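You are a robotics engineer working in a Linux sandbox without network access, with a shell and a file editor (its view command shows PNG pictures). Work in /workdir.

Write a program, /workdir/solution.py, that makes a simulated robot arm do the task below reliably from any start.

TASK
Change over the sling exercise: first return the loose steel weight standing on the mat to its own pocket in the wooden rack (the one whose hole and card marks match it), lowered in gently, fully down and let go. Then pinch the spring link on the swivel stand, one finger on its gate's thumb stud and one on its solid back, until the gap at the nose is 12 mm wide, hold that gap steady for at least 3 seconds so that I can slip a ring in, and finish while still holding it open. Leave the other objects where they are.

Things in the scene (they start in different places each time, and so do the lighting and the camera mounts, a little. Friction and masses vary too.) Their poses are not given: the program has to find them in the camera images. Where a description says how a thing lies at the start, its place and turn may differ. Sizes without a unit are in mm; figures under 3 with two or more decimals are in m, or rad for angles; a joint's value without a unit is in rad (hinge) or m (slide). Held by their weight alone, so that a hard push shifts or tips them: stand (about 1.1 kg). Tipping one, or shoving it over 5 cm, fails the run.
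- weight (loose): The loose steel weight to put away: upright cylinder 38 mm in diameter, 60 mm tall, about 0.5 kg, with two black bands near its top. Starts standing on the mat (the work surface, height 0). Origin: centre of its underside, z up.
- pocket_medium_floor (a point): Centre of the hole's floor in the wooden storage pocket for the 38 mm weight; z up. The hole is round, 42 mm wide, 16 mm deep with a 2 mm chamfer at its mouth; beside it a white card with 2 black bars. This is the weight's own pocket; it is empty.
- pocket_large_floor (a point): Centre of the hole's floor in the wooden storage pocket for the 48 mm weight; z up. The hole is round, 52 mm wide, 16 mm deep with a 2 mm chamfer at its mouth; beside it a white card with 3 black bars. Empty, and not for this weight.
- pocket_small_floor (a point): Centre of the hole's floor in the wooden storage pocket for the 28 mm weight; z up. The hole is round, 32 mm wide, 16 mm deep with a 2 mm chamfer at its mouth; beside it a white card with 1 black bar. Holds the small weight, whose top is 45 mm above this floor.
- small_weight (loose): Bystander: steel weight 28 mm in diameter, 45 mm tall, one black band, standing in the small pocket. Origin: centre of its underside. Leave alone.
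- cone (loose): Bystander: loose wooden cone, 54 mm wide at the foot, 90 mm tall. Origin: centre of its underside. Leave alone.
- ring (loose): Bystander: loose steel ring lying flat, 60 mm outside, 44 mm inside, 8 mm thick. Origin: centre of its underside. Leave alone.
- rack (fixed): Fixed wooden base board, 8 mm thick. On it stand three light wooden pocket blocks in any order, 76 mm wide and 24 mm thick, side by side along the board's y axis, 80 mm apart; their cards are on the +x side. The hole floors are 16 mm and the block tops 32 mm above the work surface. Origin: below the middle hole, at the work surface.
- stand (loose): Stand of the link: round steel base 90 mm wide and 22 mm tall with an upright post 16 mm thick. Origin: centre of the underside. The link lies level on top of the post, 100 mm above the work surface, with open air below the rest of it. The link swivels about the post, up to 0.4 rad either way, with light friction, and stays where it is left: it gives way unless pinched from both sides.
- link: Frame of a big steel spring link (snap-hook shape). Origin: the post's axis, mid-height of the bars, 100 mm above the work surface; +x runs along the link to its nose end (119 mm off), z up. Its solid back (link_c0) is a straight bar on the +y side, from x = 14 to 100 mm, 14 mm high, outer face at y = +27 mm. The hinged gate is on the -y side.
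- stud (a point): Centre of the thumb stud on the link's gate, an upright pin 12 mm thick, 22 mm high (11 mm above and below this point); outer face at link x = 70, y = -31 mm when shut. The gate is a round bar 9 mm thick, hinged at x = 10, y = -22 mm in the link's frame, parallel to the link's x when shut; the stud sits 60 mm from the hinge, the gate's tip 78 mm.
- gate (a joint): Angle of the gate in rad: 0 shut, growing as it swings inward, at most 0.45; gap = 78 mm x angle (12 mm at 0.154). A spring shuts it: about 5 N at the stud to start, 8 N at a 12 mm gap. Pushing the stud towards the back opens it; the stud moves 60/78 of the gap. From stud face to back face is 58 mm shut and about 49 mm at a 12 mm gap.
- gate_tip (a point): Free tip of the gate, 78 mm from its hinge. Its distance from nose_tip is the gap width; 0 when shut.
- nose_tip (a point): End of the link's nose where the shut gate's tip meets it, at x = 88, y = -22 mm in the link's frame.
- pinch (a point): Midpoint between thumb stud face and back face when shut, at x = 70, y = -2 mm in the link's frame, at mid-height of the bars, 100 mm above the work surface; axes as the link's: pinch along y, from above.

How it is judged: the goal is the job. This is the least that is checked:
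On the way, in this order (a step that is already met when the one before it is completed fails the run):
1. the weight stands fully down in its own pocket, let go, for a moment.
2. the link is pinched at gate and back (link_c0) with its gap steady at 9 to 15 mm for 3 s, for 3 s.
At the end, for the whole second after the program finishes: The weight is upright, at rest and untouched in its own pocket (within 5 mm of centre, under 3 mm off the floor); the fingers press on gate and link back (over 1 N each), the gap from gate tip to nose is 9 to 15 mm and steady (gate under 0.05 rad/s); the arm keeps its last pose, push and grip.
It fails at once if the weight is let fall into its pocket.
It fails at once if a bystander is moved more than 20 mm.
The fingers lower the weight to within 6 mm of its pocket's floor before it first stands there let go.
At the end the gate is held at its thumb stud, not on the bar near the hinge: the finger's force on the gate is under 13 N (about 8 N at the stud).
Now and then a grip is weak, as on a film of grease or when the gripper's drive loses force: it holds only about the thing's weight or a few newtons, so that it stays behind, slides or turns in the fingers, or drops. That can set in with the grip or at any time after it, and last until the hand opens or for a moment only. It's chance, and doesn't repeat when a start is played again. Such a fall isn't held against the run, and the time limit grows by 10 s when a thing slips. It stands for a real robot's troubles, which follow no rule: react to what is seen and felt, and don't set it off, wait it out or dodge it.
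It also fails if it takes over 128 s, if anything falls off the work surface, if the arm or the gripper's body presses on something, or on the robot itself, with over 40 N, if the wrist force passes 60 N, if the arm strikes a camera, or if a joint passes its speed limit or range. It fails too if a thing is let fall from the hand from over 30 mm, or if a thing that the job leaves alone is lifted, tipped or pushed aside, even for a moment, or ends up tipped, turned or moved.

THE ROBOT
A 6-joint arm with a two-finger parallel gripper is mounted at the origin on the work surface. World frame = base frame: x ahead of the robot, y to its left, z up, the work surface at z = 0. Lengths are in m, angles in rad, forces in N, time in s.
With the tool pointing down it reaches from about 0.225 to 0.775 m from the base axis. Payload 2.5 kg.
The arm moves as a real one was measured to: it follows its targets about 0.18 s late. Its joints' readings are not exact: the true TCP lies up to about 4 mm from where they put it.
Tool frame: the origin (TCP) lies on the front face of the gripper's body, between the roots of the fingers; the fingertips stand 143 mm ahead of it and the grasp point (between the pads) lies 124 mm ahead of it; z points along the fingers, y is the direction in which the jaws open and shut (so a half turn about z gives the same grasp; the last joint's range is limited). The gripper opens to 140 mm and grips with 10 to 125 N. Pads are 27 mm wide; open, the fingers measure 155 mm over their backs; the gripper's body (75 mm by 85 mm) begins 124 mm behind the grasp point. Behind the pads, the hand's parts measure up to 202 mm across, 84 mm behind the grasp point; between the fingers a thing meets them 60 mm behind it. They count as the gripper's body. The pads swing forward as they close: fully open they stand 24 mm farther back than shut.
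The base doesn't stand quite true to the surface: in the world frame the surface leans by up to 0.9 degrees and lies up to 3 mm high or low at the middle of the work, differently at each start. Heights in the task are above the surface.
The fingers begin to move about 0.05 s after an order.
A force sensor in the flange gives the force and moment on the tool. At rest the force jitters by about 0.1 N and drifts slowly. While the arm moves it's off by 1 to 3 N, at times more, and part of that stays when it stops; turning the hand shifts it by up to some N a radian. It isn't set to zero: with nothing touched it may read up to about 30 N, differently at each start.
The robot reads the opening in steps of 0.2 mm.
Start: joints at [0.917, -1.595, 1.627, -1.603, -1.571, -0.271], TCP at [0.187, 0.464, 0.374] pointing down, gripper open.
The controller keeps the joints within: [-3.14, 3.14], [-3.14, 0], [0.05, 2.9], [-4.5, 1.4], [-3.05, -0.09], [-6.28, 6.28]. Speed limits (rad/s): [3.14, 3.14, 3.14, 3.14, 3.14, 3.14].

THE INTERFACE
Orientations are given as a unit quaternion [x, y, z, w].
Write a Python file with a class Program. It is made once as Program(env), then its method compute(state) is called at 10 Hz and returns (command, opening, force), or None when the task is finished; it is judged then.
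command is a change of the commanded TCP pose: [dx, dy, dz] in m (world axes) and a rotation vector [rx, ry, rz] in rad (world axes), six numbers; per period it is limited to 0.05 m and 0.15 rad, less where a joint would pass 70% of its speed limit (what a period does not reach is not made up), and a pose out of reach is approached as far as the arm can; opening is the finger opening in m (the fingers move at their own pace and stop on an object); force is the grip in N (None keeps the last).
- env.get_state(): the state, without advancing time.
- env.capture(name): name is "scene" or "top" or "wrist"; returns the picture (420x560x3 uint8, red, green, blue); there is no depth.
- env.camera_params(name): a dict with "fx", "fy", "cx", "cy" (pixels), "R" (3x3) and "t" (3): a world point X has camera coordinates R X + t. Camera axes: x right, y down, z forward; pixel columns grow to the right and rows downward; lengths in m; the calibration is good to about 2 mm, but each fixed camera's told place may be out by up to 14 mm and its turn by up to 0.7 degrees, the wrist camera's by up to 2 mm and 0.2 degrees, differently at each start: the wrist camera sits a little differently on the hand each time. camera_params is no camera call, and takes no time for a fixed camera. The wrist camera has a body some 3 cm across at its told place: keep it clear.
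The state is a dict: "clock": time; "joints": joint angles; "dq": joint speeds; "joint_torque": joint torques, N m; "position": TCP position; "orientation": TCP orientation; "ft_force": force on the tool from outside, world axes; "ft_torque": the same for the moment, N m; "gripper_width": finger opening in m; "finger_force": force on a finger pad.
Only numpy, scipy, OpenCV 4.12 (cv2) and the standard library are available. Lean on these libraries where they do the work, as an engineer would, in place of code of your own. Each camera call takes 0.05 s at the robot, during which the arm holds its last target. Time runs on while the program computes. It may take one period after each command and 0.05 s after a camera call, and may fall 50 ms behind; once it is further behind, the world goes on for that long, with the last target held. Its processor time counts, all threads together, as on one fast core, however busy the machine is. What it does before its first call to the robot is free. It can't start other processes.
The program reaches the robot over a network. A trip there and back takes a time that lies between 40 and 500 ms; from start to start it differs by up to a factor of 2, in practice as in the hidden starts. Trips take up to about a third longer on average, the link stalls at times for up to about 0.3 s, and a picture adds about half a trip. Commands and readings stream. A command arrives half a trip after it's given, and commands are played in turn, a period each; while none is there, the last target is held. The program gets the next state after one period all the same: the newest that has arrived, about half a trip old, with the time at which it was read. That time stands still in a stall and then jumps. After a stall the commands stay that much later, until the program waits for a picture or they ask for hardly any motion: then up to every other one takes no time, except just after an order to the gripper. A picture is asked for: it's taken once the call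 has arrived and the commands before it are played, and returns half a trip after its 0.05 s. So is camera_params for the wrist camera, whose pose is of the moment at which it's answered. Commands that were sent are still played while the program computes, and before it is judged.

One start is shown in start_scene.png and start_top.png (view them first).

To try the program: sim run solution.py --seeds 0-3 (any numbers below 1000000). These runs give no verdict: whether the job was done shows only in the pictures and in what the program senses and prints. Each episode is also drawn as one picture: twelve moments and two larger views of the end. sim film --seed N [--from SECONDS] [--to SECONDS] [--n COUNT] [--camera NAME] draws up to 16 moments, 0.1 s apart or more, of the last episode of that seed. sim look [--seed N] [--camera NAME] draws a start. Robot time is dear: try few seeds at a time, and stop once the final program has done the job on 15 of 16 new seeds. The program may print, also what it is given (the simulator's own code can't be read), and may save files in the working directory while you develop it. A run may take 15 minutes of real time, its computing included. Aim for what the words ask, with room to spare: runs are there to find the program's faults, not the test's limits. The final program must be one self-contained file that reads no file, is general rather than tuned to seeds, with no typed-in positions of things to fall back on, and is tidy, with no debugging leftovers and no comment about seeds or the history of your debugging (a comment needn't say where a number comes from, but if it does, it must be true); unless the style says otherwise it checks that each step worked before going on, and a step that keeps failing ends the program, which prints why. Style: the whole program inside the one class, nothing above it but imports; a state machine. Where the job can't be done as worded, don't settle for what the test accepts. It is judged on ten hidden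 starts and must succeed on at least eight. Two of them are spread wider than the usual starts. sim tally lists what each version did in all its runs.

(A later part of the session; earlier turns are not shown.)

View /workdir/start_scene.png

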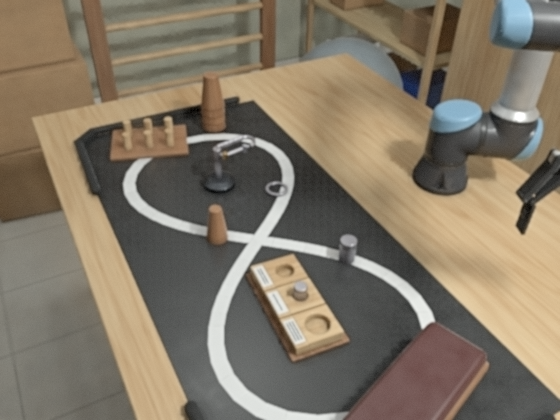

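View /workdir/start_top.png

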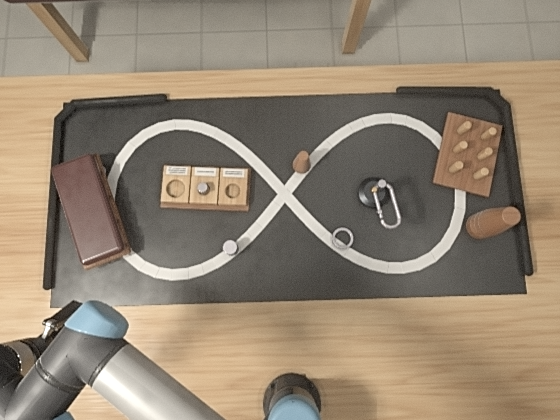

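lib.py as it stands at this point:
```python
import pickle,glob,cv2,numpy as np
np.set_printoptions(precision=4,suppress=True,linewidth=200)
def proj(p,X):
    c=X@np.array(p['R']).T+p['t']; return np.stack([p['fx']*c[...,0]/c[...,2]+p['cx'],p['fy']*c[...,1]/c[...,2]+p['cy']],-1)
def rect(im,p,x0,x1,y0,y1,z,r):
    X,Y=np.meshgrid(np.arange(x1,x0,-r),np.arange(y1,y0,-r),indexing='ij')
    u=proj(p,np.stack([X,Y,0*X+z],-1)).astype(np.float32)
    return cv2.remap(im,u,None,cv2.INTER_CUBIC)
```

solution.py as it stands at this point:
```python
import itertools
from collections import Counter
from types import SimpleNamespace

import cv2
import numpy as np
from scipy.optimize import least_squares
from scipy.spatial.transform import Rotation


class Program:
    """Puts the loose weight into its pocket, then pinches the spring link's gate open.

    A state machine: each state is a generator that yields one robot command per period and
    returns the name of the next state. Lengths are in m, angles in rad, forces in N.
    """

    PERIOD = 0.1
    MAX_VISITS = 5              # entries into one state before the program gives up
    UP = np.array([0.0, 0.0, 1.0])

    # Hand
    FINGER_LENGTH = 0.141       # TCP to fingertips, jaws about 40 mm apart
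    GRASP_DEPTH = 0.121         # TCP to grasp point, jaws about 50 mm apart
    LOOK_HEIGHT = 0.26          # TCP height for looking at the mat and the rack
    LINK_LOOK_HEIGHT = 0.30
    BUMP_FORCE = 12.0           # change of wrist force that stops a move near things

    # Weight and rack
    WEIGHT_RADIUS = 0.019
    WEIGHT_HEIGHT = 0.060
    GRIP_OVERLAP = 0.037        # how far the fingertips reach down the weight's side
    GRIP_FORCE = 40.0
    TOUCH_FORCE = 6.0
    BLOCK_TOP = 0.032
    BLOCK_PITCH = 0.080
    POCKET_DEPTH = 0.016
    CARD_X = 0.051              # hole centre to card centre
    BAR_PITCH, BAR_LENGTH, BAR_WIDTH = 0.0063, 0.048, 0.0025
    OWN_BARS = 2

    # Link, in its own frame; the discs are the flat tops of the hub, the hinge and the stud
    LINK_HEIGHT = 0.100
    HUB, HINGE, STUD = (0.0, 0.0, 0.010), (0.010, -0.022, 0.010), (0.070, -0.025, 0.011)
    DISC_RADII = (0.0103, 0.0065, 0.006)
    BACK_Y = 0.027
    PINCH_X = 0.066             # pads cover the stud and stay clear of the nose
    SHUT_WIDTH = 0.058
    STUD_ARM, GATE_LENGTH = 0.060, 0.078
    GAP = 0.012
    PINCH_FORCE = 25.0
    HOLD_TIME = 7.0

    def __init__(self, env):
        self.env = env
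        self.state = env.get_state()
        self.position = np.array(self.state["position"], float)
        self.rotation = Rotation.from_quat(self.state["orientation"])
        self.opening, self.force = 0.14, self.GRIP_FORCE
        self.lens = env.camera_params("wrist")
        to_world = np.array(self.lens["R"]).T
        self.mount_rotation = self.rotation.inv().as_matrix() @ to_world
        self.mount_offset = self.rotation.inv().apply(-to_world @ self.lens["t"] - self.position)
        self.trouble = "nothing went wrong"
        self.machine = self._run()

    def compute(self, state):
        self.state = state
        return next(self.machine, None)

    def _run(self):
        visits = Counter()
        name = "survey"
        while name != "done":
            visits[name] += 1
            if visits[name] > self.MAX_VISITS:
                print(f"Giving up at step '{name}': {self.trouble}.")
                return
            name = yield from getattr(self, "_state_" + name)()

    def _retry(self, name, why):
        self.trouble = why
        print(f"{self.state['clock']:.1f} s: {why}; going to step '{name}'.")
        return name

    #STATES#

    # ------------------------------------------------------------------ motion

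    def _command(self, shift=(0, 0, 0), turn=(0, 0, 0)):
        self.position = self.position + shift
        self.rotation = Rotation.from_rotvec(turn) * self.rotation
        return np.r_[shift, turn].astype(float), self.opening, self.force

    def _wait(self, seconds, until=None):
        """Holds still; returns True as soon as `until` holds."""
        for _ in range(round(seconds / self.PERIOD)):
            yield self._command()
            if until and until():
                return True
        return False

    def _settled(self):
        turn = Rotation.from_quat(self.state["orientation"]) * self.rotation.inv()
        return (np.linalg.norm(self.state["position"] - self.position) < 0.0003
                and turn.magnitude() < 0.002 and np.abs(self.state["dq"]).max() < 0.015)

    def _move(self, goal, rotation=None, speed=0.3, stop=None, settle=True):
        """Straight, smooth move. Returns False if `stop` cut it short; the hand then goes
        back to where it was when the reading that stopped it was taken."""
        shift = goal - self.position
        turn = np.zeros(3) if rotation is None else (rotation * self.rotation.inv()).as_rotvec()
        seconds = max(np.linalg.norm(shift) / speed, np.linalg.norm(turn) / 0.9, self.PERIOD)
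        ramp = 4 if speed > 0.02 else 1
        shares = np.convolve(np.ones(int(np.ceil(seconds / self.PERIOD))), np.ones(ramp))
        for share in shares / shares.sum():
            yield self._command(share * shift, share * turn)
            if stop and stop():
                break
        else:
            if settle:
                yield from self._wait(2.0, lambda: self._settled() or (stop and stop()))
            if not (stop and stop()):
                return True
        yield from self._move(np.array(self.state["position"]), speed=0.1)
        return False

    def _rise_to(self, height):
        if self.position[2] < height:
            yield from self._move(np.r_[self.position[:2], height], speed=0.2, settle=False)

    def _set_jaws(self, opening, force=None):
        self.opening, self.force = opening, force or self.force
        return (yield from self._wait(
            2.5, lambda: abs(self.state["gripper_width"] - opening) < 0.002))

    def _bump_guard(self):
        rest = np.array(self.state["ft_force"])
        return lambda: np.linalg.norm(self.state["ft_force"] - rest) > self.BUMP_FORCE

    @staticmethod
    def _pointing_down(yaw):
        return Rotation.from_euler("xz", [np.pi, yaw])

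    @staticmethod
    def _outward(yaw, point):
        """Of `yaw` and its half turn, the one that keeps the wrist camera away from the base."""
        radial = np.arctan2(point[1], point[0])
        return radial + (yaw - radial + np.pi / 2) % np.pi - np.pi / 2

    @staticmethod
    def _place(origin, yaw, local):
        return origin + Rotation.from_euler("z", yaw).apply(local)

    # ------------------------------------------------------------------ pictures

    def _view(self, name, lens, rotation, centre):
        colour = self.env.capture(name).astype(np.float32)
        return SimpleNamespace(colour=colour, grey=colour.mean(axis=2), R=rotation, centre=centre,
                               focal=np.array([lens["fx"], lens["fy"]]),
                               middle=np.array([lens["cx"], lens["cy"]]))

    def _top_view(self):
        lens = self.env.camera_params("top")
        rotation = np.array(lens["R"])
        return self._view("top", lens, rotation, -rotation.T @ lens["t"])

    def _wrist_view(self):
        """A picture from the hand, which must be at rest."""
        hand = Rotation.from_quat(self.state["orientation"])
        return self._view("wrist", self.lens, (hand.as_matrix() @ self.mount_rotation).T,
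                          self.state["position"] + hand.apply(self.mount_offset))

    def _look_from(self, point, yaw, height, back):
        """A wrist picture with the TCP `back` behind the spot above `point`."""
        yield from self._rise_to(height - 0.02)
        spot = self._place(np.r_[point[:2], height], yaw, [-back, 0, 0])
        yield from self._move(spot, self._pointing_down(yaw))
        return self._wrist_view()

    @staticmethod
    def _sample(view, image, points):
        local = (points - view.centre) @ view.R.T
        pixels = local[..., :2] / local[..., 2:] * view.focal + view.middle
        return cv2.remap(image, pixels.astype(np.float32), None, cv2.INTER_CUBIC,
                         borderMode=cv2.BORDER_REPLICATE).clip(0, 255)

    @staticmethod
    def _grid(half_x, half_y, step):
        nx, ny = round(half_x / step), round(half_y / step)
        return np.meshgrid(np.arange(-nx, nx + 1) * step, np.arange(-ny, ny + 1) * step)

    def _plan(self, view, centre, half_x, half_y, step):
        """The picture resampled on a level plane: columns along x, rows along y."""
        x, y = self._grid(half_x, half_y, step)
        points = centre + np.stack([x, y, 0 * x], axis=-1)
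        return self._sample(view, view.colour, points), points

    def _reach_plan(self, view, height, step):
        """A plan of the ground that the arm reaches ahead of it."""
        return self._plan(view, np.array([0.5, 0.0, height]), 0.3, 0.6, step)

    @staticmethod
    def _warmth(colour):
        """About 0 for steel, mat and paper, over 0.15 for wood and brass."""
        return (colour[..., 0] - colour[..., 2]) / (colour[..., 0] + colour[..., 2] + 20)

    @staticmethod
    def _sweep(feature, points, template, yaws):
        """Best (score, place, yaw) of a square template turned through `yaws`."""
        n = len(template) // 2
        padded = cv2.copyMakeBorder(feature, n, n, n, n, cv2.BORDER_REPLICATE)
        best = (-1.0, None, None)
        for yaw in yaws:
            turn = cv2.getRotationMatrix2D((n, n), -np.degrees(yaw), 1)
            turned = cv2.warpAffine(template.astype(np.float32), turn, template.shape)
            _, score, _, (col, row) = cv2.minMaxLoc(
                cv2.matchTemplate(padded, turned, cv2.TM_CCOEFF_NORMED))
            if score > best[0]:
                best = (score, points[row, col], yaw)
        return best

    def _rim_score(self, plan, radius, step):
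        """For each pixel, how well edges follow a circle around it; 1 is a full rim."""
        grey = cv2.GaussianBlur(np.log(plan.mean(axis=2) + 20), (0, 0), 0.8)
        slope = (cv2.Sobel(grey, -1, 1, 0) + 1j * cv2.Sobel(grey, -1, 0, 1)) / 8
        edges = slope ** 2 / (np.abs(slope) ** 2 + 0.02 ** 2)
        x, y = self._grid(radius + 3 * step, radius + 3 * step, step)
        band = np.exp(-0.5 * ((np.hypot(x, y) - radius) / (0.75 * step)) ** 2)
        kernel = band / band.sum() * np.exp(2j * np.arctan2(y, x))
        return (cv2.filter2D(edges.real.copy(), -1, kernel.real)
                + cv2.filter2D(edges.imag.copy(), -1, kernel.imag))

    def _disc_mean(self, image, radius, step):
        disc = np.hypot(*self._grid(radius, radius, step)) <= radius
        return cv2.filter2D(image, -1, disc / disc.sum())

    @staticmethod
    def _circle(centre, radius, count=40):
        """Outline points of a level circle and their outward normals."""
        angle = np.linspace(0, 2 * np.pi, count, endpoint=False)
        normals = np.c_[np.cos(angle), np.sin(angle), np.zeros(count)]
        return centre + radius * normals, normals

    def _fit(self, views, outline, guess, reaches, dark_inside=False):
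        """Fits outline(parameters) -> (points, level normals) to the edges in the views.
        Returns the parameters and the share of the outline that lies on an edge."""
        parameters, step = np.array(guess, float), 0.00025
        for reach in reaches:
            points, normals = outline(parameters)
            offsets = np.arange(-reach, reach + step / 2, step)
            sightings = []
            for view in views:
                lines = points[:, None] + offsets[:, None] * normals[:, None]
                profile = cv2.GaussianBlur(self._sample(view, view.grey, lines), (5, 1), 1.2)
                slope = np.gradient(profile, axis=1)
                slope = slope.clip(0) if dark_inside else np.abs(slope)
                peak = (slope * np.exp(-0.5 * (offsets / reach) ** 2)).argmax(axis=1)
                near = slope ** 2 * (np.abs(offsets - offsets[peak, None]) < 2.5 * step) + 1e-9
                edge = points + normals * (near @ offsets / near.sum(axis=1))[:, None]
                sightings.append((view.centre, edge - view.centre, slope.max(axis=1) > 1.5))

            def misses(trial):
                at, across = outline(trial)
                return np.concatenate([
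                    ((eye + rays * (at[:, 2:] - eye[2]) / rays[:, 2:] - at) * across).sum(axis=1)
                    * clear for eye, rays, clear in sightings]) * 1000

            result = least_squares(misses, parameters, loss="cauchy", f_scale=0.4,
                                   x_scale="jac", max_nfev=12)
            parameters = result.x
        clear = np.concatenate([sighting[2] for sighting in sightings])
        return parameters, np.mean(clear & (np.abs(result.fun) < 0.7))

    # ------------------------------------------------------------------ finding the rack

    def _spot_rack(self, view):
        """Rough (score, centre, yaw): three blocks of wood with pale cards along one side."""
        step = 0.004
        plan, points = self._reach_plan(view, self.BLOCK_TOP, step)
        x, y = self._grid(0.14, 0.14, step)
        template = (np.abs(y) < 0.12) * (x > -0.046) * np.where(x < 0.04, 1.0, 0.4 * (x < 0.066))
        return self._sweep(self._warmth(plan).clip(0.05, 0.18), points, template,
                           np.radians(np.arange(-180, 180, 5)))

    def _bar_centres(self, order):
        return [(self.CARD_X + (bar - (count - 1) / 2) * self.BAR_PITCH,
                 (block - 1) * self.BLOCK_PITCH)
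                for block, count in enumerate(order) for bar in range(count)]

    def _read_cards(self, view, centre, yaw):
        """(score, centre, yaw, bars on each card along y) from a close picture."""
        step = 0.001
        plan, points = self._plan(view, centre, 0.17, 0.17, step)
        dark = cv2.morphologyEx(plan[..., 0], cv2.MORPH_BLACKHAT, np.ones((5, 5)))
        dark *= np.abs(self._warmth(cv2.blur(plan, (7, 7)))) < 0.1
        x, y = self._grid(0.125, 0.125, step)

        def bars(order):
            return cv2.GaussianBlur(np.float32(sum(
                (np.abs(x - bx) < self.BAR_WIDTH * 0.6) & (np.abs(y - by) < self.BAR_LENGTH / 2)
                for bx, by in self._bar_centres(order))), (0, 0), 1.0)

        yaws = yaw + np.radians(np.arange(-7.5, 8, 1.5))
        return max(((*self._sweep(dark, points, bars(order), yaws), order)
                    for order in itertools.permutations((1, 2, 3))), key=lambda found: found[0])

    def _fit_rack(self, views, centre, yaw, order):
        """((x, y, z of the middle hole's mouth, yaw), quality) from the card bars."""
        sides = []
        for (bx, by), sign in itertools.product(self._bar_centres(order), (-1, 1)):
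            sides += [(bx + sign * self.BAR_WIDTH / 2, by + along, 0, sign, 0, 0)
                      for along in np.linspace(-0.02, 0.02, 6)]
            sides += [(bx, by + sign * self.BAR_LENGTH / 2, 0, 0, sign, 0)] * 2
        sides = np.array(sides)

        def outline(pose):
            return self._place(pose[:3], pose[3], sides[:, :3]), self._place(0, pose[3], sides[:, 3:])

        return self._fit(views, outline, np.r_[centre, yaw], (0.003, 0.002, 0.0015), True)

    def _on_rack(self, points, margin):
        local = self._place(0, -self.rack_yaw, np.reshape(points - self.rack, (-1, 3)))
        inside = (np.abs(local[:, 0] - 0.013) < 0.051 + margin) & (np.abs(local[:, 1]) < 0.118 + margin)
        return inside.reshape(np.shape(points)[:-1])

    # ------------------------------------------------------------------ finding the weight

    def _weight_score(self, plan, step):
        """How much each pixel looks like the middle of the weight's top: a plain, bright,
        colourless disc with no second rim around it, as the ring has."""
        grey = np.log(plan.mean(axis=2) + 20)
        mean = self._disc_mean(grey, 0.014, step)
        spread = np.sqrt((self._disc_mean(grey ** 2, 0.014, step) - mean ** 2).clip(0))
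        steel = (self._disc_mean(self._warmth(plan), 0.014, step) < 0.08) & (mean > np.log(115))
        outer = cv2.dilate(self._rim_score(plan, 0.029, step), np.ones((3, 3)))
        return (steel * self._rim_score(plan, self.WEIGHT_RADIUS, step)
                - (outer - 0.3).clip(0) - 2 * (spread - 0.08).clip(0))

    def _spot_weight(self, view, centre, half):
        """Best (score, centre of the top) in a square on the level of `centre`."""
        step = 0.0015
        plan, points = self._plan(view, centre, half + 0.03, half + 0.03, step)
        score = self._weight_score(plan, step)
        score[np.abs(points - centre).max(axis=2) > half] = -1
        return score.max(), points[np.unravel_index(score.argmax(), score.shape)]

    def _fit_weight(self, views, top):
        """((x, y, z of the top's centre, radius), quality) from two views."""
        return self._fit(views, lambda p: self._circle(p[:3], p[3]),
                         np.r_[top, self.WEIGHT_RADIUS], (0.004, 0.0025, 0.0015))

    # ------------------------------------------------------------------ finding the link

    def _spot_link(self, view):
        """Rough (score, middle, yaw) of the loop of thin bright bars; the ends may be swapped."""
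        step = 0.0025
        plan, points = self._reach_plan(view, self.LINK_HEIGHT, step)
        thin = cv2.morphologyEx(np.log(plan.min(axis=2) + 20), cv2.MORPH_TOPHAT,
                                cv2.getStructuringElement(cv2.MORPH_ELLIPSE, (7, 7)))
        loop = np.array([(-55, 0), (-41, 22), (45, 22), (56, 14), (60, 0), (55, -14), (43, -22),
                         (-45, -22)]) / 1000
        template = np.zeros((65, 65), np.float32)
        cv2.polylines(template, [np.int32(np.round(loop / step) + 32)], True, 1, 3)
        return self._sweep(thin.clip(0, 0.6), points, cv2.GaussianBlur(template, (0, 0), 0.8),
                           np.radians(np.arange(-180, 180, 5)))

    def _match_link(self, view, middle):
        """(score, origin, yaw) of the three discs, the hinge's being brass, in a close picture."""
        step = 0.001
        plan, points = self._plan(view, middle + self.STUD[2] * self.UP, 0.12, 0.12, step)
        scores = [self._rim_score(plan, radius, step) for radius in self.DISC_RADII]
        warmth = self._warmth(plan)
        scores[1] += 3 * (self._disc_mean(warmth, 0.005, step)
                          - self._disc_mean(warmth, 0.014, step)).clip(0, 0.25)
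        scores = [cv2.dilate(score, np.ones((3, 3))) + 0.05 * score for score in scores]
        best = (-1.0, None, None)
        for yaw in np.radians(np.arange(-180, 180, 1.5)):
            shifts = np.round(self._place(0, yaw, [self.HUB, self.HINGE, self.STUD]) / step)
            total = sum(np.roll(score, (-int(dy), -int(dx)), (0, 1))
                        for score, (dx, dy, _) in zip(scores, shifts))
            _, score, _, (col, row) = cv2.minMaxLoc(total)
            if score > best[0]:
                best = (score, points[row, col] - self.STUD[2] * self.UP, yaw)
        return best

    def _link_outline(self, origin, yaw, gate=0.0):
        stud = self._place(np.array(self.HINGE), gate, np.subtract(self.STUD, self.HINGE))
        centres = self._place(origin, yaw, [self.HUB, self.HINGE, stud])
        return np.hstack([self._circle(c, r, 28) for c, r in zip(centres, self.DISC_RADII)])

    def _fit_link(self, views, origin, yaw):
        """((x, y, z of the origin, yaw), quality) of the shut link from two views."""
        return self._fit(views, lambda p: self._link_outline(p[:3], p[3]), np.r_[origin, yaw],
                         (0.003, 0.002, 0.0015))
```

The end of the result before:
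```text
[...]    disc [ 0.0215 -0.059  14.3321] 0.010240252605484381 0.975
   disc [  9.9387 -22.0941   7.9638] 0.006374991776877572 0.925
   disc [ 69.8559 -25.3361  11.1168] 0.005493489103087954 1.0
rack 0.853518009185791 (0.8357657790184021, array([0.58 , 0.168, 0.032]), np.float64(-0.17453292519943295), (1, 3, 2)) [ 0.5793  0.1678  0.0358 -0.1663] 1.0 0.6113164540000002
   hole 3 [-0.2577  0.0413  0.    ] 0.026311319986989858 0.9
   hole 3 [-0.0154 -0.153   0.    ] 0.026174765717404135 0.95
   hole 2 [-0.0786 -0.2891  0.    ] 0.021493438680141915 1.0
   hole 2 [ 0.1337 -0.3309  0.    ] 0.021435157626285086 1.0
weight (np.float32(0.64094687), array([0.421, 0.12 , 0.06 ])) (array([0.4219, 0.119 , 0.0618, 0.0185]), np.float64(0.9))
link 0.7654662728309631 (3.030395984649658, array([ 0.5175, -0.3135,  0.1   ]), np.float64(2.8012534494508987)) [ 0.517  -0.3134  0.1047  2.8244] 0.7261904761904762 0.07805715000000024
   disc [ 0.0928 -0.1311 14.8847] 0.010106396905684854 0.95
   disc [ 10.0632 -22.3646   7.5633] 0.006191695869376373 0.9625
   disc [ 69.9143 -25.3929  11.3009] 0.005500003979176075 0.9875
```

```bash
cd /workdir; cat > states.txt <<'E'
    # ------------------------------------------------------------------ states: the weight

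    def _state_survey(self):
        """Rough places of the rack, the link and the weight from the top camera."""
        yield self._command()
        view = self._top_view()
        rack_score, self.rack, self.rack_yaw = self._spot_rack(view)
        link_score, self.link_middle, self.link_yaw = self._spot_link(view)
        if rack_score < 0.6 or link_score < 0.5:
            return self._retry("survey", "the top camera does not show the rack and the link")
        self.weight_spots = self._list_weight_spots(view)
        plan, points = self._reach_plan(view, self.WEIGHT_HEIGHT, 0.004)
        wood = cv2.erode(np.uint8(self._warmth(plan) > 0.15), np.ones((3, 3))) > 0
        self.clutter = points[wood & ~self._on_rack(points, 0.025)] - self.rack
        return "read_rack"

    def _state_read_rack(self):
        """Finds the pocket with two bars on its card and checks the size of its hole."""
        self.place_yaw = self._outward(self.rack_yaw, self.rack)
        views = []
        for back in (0.07, -0.015):
            views.append((yield from self._look_from(self.rack, self.place_yaw, self.LOOK_HEIGHT, back)))
        score, centre, yaw, order = self._read_cards(views[0], self.rack, self.rack_yaw)
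        if score < 0.5:
            self.rack_yaw += np.pi
            return self._retry("read_rack", "the rack's cards could not be read")
        pose, quality = self._fit_rack(views, centre, yaw, order)
        self.rack, self.rack_yaw = pose[:3], pose[3]
        self.mouth, self.small_weight = (
            self._place(self.rack, self.rack_yaw, [0, (order.index(bars) - 1) * self.BLOCK_PITCH, 0])
            for bars in (self.OWN_BARS, 1))
        hole, _ = self._fit(views, lambda p: self._circle(self.mouth + [p[0], p[1], 0], p[2]),
                            [0, 0, self.HOLE_RADIUS], (0.003, 0.002), True)
        if quality < 0.7 or np.abs(hole - [0, 0, self.HOLE_RADIUS]).max() > 0.002:
            return self._retry("read_rack", "the hole beside the two-bar card does not match")
        self.mat_height = self.rack[2] - self.BLOCK_TOP
        return "find_weight"

    def _state_find_weight(self):
        """Measures the weight's top from two sides, at the likeliest of the spots left."""
        if not self.weight_spots:
            return "search"
        spot = self.weight_spots.pop(0)
        top, view = yield from self._measure_weight(spot)
        if top is None:
            return self._retry("find_weight", "no upright weight where one was expected")
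        self.weight_top = top
        self.grip_yaw = self._clearest_yaw(view, top)
        return "grip"

    def _measure_weight(self, spot):
        """(centre of the top or None, last view) of a weight standing near `spot`."""
        first = yield from self._look_from(spot, self.place_yaw, self.LOOK_HEIGHT, 0.085)
        score, top = self._spot_weight(first, spot, 0.05)
        if score < 0.35:
            return None, first
        second = yield from self._look_from(top, self.place_yaw, self.LOOK_HEIGHT, 0.0)
        score, again = self._spot_weight(second, top, 0.015)
        fit, quality = self._fit_weight([first, second], self._cross([first, second], [top, again]))
        good = quality > 0.55 and abs(fit[3] - self.TOP_RADIUS) < 0.0013 and fit[2] > 0.045
        return (fit[:3] if good else None), second

    def _state_search(self):
        """Looks for a dropped weight with the hand out of the top camera's way."""
        yield from self._rise_to(self.LOOK_HEIGHT)
        yield from self._move(self.home, self._pointing_down(self.place_yaw))
        self.weight_spots = self._list_weight_spots(self._top_view())
        return "find_weight"

    def _state_grip(self):
        top = self.weight_top
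        grip = top + (self.FINGER_LENGTH - self.GRIP_OVERLAP) * self.UP
        self.opening = self.CLEAR_OPENING
        yield from self._move(grip + 0.055 * self.UP, self._pointing_down(self.grip_yaw), 0.2)
        if not (yield from self._move(grip, speed=0.05, stop=self._bump_guard())):
            return (yield from self._start_over("the fingers met something on the way to the weight"))
        yield from self._set_jaws(2 * self.WEIGHT_RADIUS + 0.006, self.GRIP_FORCE)
        self.opening = 0.02
        yield from self._wait(2.0, self._gripping)
        yield from self._wait(0.4)
        if not self._gripping():
            return (yield from self._start_over("the grip on the weight did not take"))
        view = self._wrist_view()
        fit, quality = self._fit([view], lambda p: self._circle(np.r_[p[:2], top[2]], self.TOP_RADIUS),
                                 top[:2], (0.005, 0.003, 0.0015))
        self.weight_top = np.r_[fit, top[2]]
        self.held = self.rotation.inv().apply(self.weight_top - self.state["position"])
        if quality < 0.5:
            return (yield from self._start_over("the weight is not seen between the fingers"))
        return "lift"

    def _state_lift(self):
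        """Lifts the weight just clear of the rack, or over whatever stands on its way."""
        self.route = self._plan_route(self.weight_top)
        rise = self.route[0][2] - self.weight_top[2]
        yield from self._move(self.position + rise * self.UP, speed=0.06, stop=self._lost)
        if not self._gripping() or self._slide() > self.SLIDE_LIMIT:
            return self._retry("set_down", "the weight slipped as it was lifted")
        return "carry"

    def _state_carry(self):
        """Brings the weight over its pocket, with a look at it before it crosses the rack."""
        hand = self._pointing_down(self.place_yaw)
        for top in self.route[1:]:
            bumped = self._bump_guard()
            arrived = yield from self._move(top - hand.apply(self.held), hand, 0.1,
                                            lambda: self._lost() or bumped())
            if not arrived or self._slide() > self.SLIDE_LIMIT:
                return self._retry("set_down", "the weight slipped or was held back on the way")
        return "lower"

    def _state_lower(self):
        """Lowers the weight by feel, slowly past the hole's mouth and onto its floor."""
        level = self.mouth + self.WEIGHT_HEIGHT * self.UP - self.rotation.apply(self.held)
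        rest = self.state["ft_force"][2]

        def touched():
            return self.state["ft_force"][2] - rest > self.TOUCH_FORCE or self._lost()

        for depth, speed in ((-0.003, 0.03), (0.003, 0.005), (self.POCKET_DEPTH - 0.004, 0.01),
                             (self.POCKET_DEPTH + 0.004, 0.003)):
            if not (yield from self._move(level - depth * self.UP, speed=speed, stop=touched,
                                          settle=depth > self.POCKET_DEPTH or depth < 0)):
                break
        if self._lost():
            return (yield from self._start_over("the weight slipped out over its pocket"))
        sunk = level[2] - self.position[2]
        if sunk < self.POCKET_DEPTH - 0.005 and sunk + self._slide() < self.POCKET_DEPTH - 0.005:
            yield from self._move(level + 0.012 * self.UP, speed=0.03)
            self.mouth = self.mouth + self._aim_offset()
            return self._retry("lower", "the weight came down on the hole's rim")
        return "release"

    def _aim_offset(self):
        """The next of a ring of small corrections, for a weight that missed its hole."""
        self.misses += 1
        angle = 2.4 * self.misses
        return (0.002 if self.misses == 1 else 0.0035) * np.array([np.cos(angle), np.sin(angle), 0])

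    def _state_release(self):
        """Lets go and checks that the weight stands on the pocket's floor."""
        yield from self._let_go()
        seat = self.mouth + (self.WEIGHT_HEIGHT - self.POCKET_DEPTH) * self.UP
        top, _ = yield from self._measure_weight(seat)
        if top is None or np.abs(top - seat).max() > 0.005:
            return (yield from self._start_over("the weight is not seated in its pocket"))
        return "find_link"

    def _state_set_down(self):
        """Stands a badly held weight on what is below it, to grip it afresh."""
        if not self._lost():
            top = self._held_top()
            if np.linalg.norm((top - self.mouth)[:2]) < 0.002:
                return "lower"
            rest = self.state["ft_force"][2]
            ground = self.mat_height + self.BLOCK_TOP * self._on_rack(top, self.WEIGHT_RADIUS)
            drop = top[2] - self.WEIGHT_HEIGHT - ground + 0.004
            yield from self._move(
                self.position - drop * self.UP, speed=0.012,
                stop=lambda: self.state["ft_force"][2] - rest > self.TOUCH_FORCE or self._lost())
        return (yield from self._start_over("the weight needs a fresh grip"))

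    def _start_over(self, why):
        """Opens the hand and looks for the weight under it."""
        spot = np.r_[self.position[:2], self.mat_height + self.WEIGHT_HEIGHT]
        yield from self._let_go()
        self.weight_spots = [spot + self.POCKET_DEPTH * self._on_rack(spot, 0) * self.UP]
        return self._retry("find_weight", why)

    def _let_go(self):
        if self.opening < self.CLEAR_OPENING:
            yield from self._set_jaws(self.CLEAR_OPENING - 0.01)
        yield from self._rise_to(self.LOOK_HEIGHT - 0.02)
        self.opening = 0.14

    def _gripping(self):
        return (abs(self.state["gripper_width"] - 2 * self.WEIGHT_RADIUS) < 0.004
                and self.state["finger_force"] > 0.4 * self.GRIP_FORCE)

    def _lost(self):
        return self.state["gripper_width"] < 2 * self.WEIGHT_RADIUS - 0.006

    def _held_top(self):
        return self.state["position"] + self.rotation.apply(self.held)

    def _slide(self):
        """How far the weight has slid down the fingers since it was gripped, by camera."""
        view, top = self._wrist_view(), self._held_top()
        slides = np.arange(-0.004, self.GRIP_OVERLAP, 0.001)
        rim, normals = self._circle(top, self.TOP_RADIUS)
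        rims = rim - slides[:, None, None] * self.UP
        inner, outer = (self._sample(view, view.grey, rims + side * normals)
                        for side in (-0.001, 0.001))
        guess = slides[np.abs(inner - outer).clip(0, 40).mean(axis=1).argmax()]
        fit, quality = self._fit([view], lambda p: self._circle(top - p[0] * self.UP, self.TOP_RADIUS),
                                 [guess], (0.002, 0.0015))
        return fit[0] if quality > 0.4 else np.inf

    def _plan_route(self, start):
        """Places of the weight's top from above `start` to above the pocket."""
        end = self.mouth + (self.WEIGHT_HEIGHT + self.CLEARANCE) * self.UP
        route = [np.r_[start[:2], end[2]], end]
        if not self._on_rack(start, 0.03):
            route.insert(1, self._place(end, self.rack_yaw, [-0.08, 0, 0]))
        path = np.vstack([np.linspace(a, b, 20) for a, b in zip(route, route[1:])])[:, :2]

        def nearest(things):
            return np.linalg.norm(path[:, None] - things[:, :2], axis=2).min(initial=1.0)

        rise = 0.0
        if nearest(self.small_weight[None]) < 0.06:
            rise = 0.03
        if nearest(self.rack + self.clutter) < 0.04:
            rise = 0.06
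        return [point + rise * self.UP for point in route]

    def _clearest_yaw(self, view, top):
        """The hand's yaw nearest the rack's that keeps the open fingers away from wood."""
        if self._on_rack(top, 0):
            return self.place_yaw
        x, y = self._grid(0.022, 0.06, 0.004)
        fingers = np.stack([x, y, 0 * x - 0.03], axis=-1).reshape(-1, 3)

        def cost(turn):
            points = self._place(top, self.place_yaw + turn, fingers)
            wood = self._warmth(self._sample(view, view.colour, points[None])) > 0.15
            return np.mean(wood | self._on_rack(points, 0.003)) + 0.01 * abs(turn)

        return self.place_yaw + min(np.radians(np.arange(-90, 91, 15)), key=cost)

    # ------------------------------------------------------------------ states: the link

    def _state_find_link(self):
        """Measures the link's place, height and heading from two sides."""
        self.opening = 0.11
        yaw = self._outward(self.link_yaw, self.link_middle)
        first = yield from self._look_from(self.link_middle, yaw, self.LINK_LOOK_HEIGHT, 0.07)
        score, origin, self.link_yaw = self._match_link(first, self.link_middle)
        if score < 1.8:
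            return self._retry("find_link", "the link is not in the wrist camera's picture")
        self.link_middle = self._place(origin, self.link_yaw, [self.PINCH_X, 0, 0])
        yaw = self._outward(self.link_yaw, self.link_middle)
        second = yield from self._look_from(self.link_middle, yaw, self.LINK_LOOK_HEIGHT, -0.015)
        _, again, _ = self._match_link(second, self.link_middle)
        origin = self._cross([first, second], [origin, again])
        pose, quality = self._fit_link([first, second], origin, self.link_yaw)
        if quality < 0.6 or abs(pose[2] - self.LINK_HEIGHT) > 0.02:
            return self._retry("find_link", "the link could not be measured")
        self.link, self.link_yaw = pose[:3], pose[3]
        return "straddle"

    def _pinch_place(self, width):
        """TCP place at which jaws `width` apart have one pad on the link's back."""
        return self._place(self.link, self.link_yaw,
                           [self.PINCH_X, self.BACK_Y - width / 2, self.GRASP_DEPTH])

    def _state_straddle(self):
        """Comes down with a finger on either side of the link."""
        goal = self._pinch_place(self.SHUT_WIDTH)
        hand = self._pointing_down(self._outward(self.link_yaw, goal))
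        self.opening = self.SHUT_WIDTH + 0.024
        yield from self._move(goal + 0.04 * self.UP, hand, 0.15)
        if not (yield from self._move(goal, speed=0.04, stop=self._bump_guard())):
            return self._retry("find_link", "a finger met something on the way down to the link")
        return "pinch"

    def _state_pinch(self):
        """Closes to the width for the gap, then trims it by what the camera measures."""
        yield from self._set_jaws(self.SHUT_WIDTH + 0.006, self.PINCH_FORCE)
        width = self.SHUT_WIDTH - self.GAP * self.STUD_ARM / self.GATE_LENGTH
        for _ in range(4):
            yield from self._squeeze_to(width)
            gap = self._measure_gap()
            if gap is None or not self._pinching() or abs(gap - self.GAP) > 0.005:
                break
            if abs(gap - self.GAP) < 0.0006:
                return "hold"
            width += (gap - self.GAP) * self.STUD_ARM / self.GATE_LENGTH
        return self._retry("unpinch", "the pinch did not open the gate to the gap")

    def _squeeze_to(self, width):
        """Moves the jaws slowly, and the hand with them so that the back's pad stands still."""
        steps = int(np.ceil(abs(width - self.opening) / 0.0007))
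        for self.opening in np.linspace(self.opening, width, steps + 1)[1:]:
            yield self._command(self._pinch_place(min(self.opening, self.SHUT_WIDTH)) - self.position)
        yield from self._wait(1.0)

    def _state_hold(self):
        """Keeps still, and checks by feel and at last by sight that the gap stays."""
        width = self.state["gripper_width"]
        if (yield from self._wait(self.HOLD_TIME, lambda: not self._pinching()
                                  or abs(self.state["gripper_width"] - width) > 0.0007)):
            return self._retry("unpinch", "the grip on the link gave way")
        gap = self._measure_gap()
        yield self._command()
        if gap is None or abs(gap - self.GAP) > 0.0015 or not self._pinching():
            return self._retry("unpinch", "the gap did not stay")
        print(f"Done: the weight is in its pocket and the gate is held {gap * 1000:.1f} mm open.")
        return "done"

    def _state_unpinch(self):
        """Lets the gate shut gently and backs off for a new try."""
        yield from self._squeeze_to(self.SHUT_WIDTH + 0.002)
        yield from self._set_jaws(self.SHUT_WIDTH + 0.024)
        return "find_link"

    def _pinching(self):
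        return self.state["finger_force"] > 3.0

    def _measure_gap(self):
        """The gap at the nose from the gate's angle in a wrist picture, or None."""
        view = self._wrist_view()
        gate = (self.SHUT_WIDTH - self.state["gripper_width"]) / self.STUD_ARM
        fit, quality = self._fit(
            [view], lambda p: self._link_outline(np.r_[p[:2], self.link[2]], p[2], p[3]),
            np.r_[self.link[:2], self.link_yaw, max(gate, 0)], (0.004, 0.0025, 0.0015))
        return fit[3] * self.GATE_LENGTH if quality > 0.55 else None
E
python3 - <<'E'
s=open('solution.py').read()
s=s.replace("    #STATES#\n",open('states.txt').read())
s=s.replace("(0.0, 0.0, 0.010), (0.010, -0.022, 0.010)","(0.0, 0.0, 0.014), (0.010, -0.022, 0.008)").replace("(0.0103, 0.0065, 0.006)","(0.0101, 0.0063, 0.0055)")
s=s.replace("    WEIGHT_HEIGHT = 0.060\n","""    TOP_RADIUS = 0.0184         # the flat of the weight's top, inside its bevel
    WEIGHT_HEIGHT = 0.060
    CLEAR_OPENING = 0.068
    CLEARANCE = 0.012           # of the carried weight above the blocks
    SLIDE_LIMIT = 0.003
    HOLE_RADIUS = 0.021
""")
s=s.replace("    BAR_PITCH, BAR","    CARD_Z = 0.001              # bars above the block's top\n    BAR_PITCH, BAR")
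s=s.replace("by + along, 0, sign","by + along, self.CARD_Z, sign").replace("self.BAR_LENGTH / 2, 0, 0, sign","self.BAR_LENGTH / 2, self.CARD_Z, 0, sign")
s=s.replace("        self.trouble = \"nothing went wrong\"\n","        self.home = self.position.copy()\n        self.misses = 0\n        self.trouble = \"nothing went wrong\"\n")
s=s.replace("    def _spot_weight(self","""    def _list_weight_spots(self, view):
        \"\"\"The likeliest places of the weight's top on the mat, best first.\"\"\"
        step = 0.002
        plan, points = self._reach_plan(view, self.WEIGHT_HEIGHT, step)
        score = self._weight_score(plan, step)
        score[self._on_rack(points, 0) | (np.linalg.norm(points - self.link_middle, axis=2) < 0.08)] = 0
        spots = []
        while len(spots) < 3 and score.max() > 0.3:
            spots.append(points[np.unravel_index(score.argmax(), score.shape)])
            score[np.linalg.norm(points - spots[-1], axis=2) < 0.05] = 0
        return spots

    def _spot_weight(self""")
s=s.replace("    def _fit(self, views","""    @staticmethod
    def _cross(views, points):
        \"\"\"Where the lines of sight from the views through the points come closest.\"\"\"
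        rays = [point - view.centre for view, point in zip(views, points)]
        across = [np.eye(3) - np.outer(ray, ray) / (ray @ ray) for ray in rays]
        return np.linalg.solve(sum(across), sum(a @ view.centre for a, view in zip(across, views)))

    def _fit(self, views""")
open('solution.py','w').write(s)
E
cat > devtail.py <<'E'

import pickle,time,os
np.set_printoptions(precision=4,suppress=True,linewidth=200)
Base=Program
class Program(Base):
    def __init__(s,env):
        s.L=[];s.Vs=[];s.cur='';s.tag=int(time.time()*1e6)%10**10; print('TAG',s.tag)
        super().__init__(env)
    def __getattribute__(s,n):
        f=object.__getattribute__(s,n)
        if n.startswith('_state_'): s.cur=n[7:]; print('%.1f'%s.state['clock'],s.cur)
        if n in('_fit','_slide','_measure_gap','_spot_weight','_match_link','_read_cards','_plan_route'):
            def g(*a,**k):
                r=f(*a,**k); print('    ',n,str(r).replace('np.float64','').replace('array','').replace('np.float32','')); return r
            return g
        return f
    def _view(s,*a):
        v=super()._view(*a); s.Vs.append((s.cur,s.state['clock'],v.colour.astype(np.uint8),dict(R=v.R,t=-v.R@v.centre,fx=v.focal[0],fy=v.focal[1],cx=v.middle[0],cy=v.middle[1]),s.position.copy())); return v
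    def compute(s,st):
        try: r=super().compute(st)
        except Exception:
            import traceback; traceback.print_exc(file=__import__('sys').stdout); r=None
        s.L.append((s.cur,st,s.position.copy(),s.opening))
        if r is None or len(s.L)%100==0: pickle.dump((s.L,s.Vs,{k:v for k,v in s.__dict__.items() if isinstance(v,(np.ndarray,float))}),open(f'/workdir/d/r_{s.tag}.pkl','wb'))
        return r
E
cat solution.py devtail.py > dev.py; sim run dev.py --seeds 0
```

```text
seed 0: ran (70.58 s, 0.92 s of it while the program computed)
  peaks (forces smoothed over 0.04 s; joint_speed as a share of its limit): {'wrist_N': 16.06, 'joint_speed': 0.27}
  printed:
    TAG 4722578887
    0.2 survey
    0.3 read_rack
         _read_cards (0.8229442834854126, ([0.653, 0.15 , 0.032]), (-0.2007128639793479), (2, 1, 3))
         _fit (([ 0.6515,  0.149 ,  0.04  , -0.1931]), (0.953125))
         _fit (([0.0003, 0.0004, 0.0212]), (0.8625))
    6.7 find_weight
         _spot_weight ((0.6691655), ([0.444, 0.105, 0.06 ]))
         _spot_weight ((0.61874163), ([0.441, 0.105, 0.06 ]))
         _fit (([0.4441, 0.1047, 0.0659, 0.0182]), (0.95))
    12.4 grip
         _fit (([0.445 , 0.1036]), (0.8))
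    18.4 lift
         _plan_route [([0.445 , 0.1036, 0.112 ]), ([0.5576, 0.0858, 0.112 ]), ([0.6361, 0.0704, 0.112 ])]
         _fit (([-0.]), (0.65))
         _slide -3.357379148801266e-05
    22.1 carry
         _fit (([-0.0004]), (0.675))
         _slide -0.0003673058444642477
         _fit (([-0.0001]), (0.725))
         _slide -6.755973856821781e-05
    30.1 lower
    39.2 release
         _spot_weight ((0.65911865), ([0.6346, 0.0734, 0.084 ]))
         _spot_weight ((0.61566675), ([0.6331, 0.0704, 0.084 ]))
         _fit (([0.6353, 0.0706, 0.0822, 0.0179]), (0.975))
    44.3 find_link
         _match_link (2.7009053230285645, ([ 0.5935, -0.273 ,  0.1   ]), (-2.853613327010729))
         _match_link (2.899139881134033, ([ 0.5922, -0.2747,  0.1   ]), (-2.8797932657906435))
         _fit (([ 0.5937, -0.2741,  0.1039, -2.8581]), (0.9523809523809523))
    50.3 straddle
    54.6 pinch
         _fit (([ 0.5947, -0.2753, -2.8531,  0.1381]), (0.9047619047619048))
         _measure_gap 0.01077302538921737
         _fit (([ 0.5947, -0.2754, -2.86  ,  0.1614]), (0.9047619047619048))
         _measure_gap 0.01259011480279641
    60.4 hold
         _fit (([ 0.5947, -0.2754, -2.8621,  0.1646]), (0.8809523809523809))
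         _measure_gap 0.012842499907726514
    Done: the weight is in its pocket and the gate is held 12.8 mm open.
seed 0 drawn, picture: /workdir/pics/film_10_0.png
1 run
```

View /workdir/pics/film_10_0.png

```bash
cd /workdir; cat > show.py <<'E'
from lib import *
import sys
L,Vs,A=pickle.load(open(f'd/r_{sys.argv[1]}.pkl','rb'))
for c,st,p,o in L:
    if c in sys.argv[2:]: print(c,'%.2f'%st['clock'],'cmd',p*1000,'err',((st['position']-p)*1000).round(1),'F',st['ft_force'].round(1),'o %.1f w %.1f ff %.1f'%(o*1000,st['gripper_width']*1000,st['finger_force']))
I=[]
for c,t,im,_,_ in Vs:
    im=im.copy();cv2.putText(im,'%s %.1f'%(c,t),(5,20),0,.7,(255,0,0),2);I.append(cv2.resize(im,(420,315),interpolation=cv2.INTER_AREA))
while len(I)%4:I.append(I[0]*0)
cv2.imwrite('m.png',np.vstack([np.hstack(I[i:i+4]) for i in range(0,len(I),4)])[...,::-1])
E
python3 show.py 4722578887 grip lower release pinch hold | awk 'NR<290' | cut -c1-150
```

View /workdir/m.png

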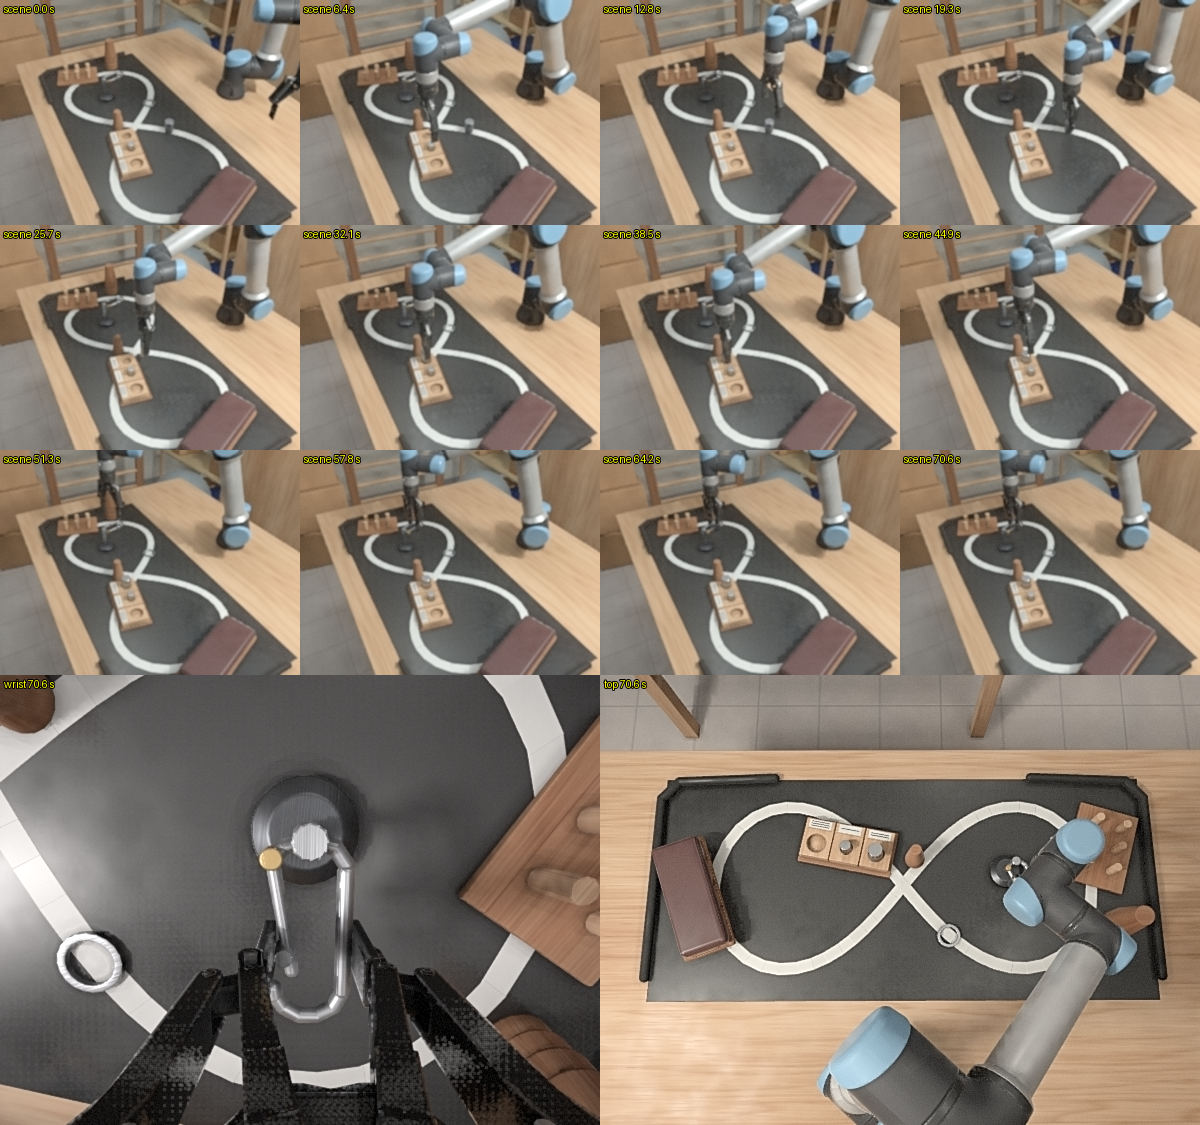

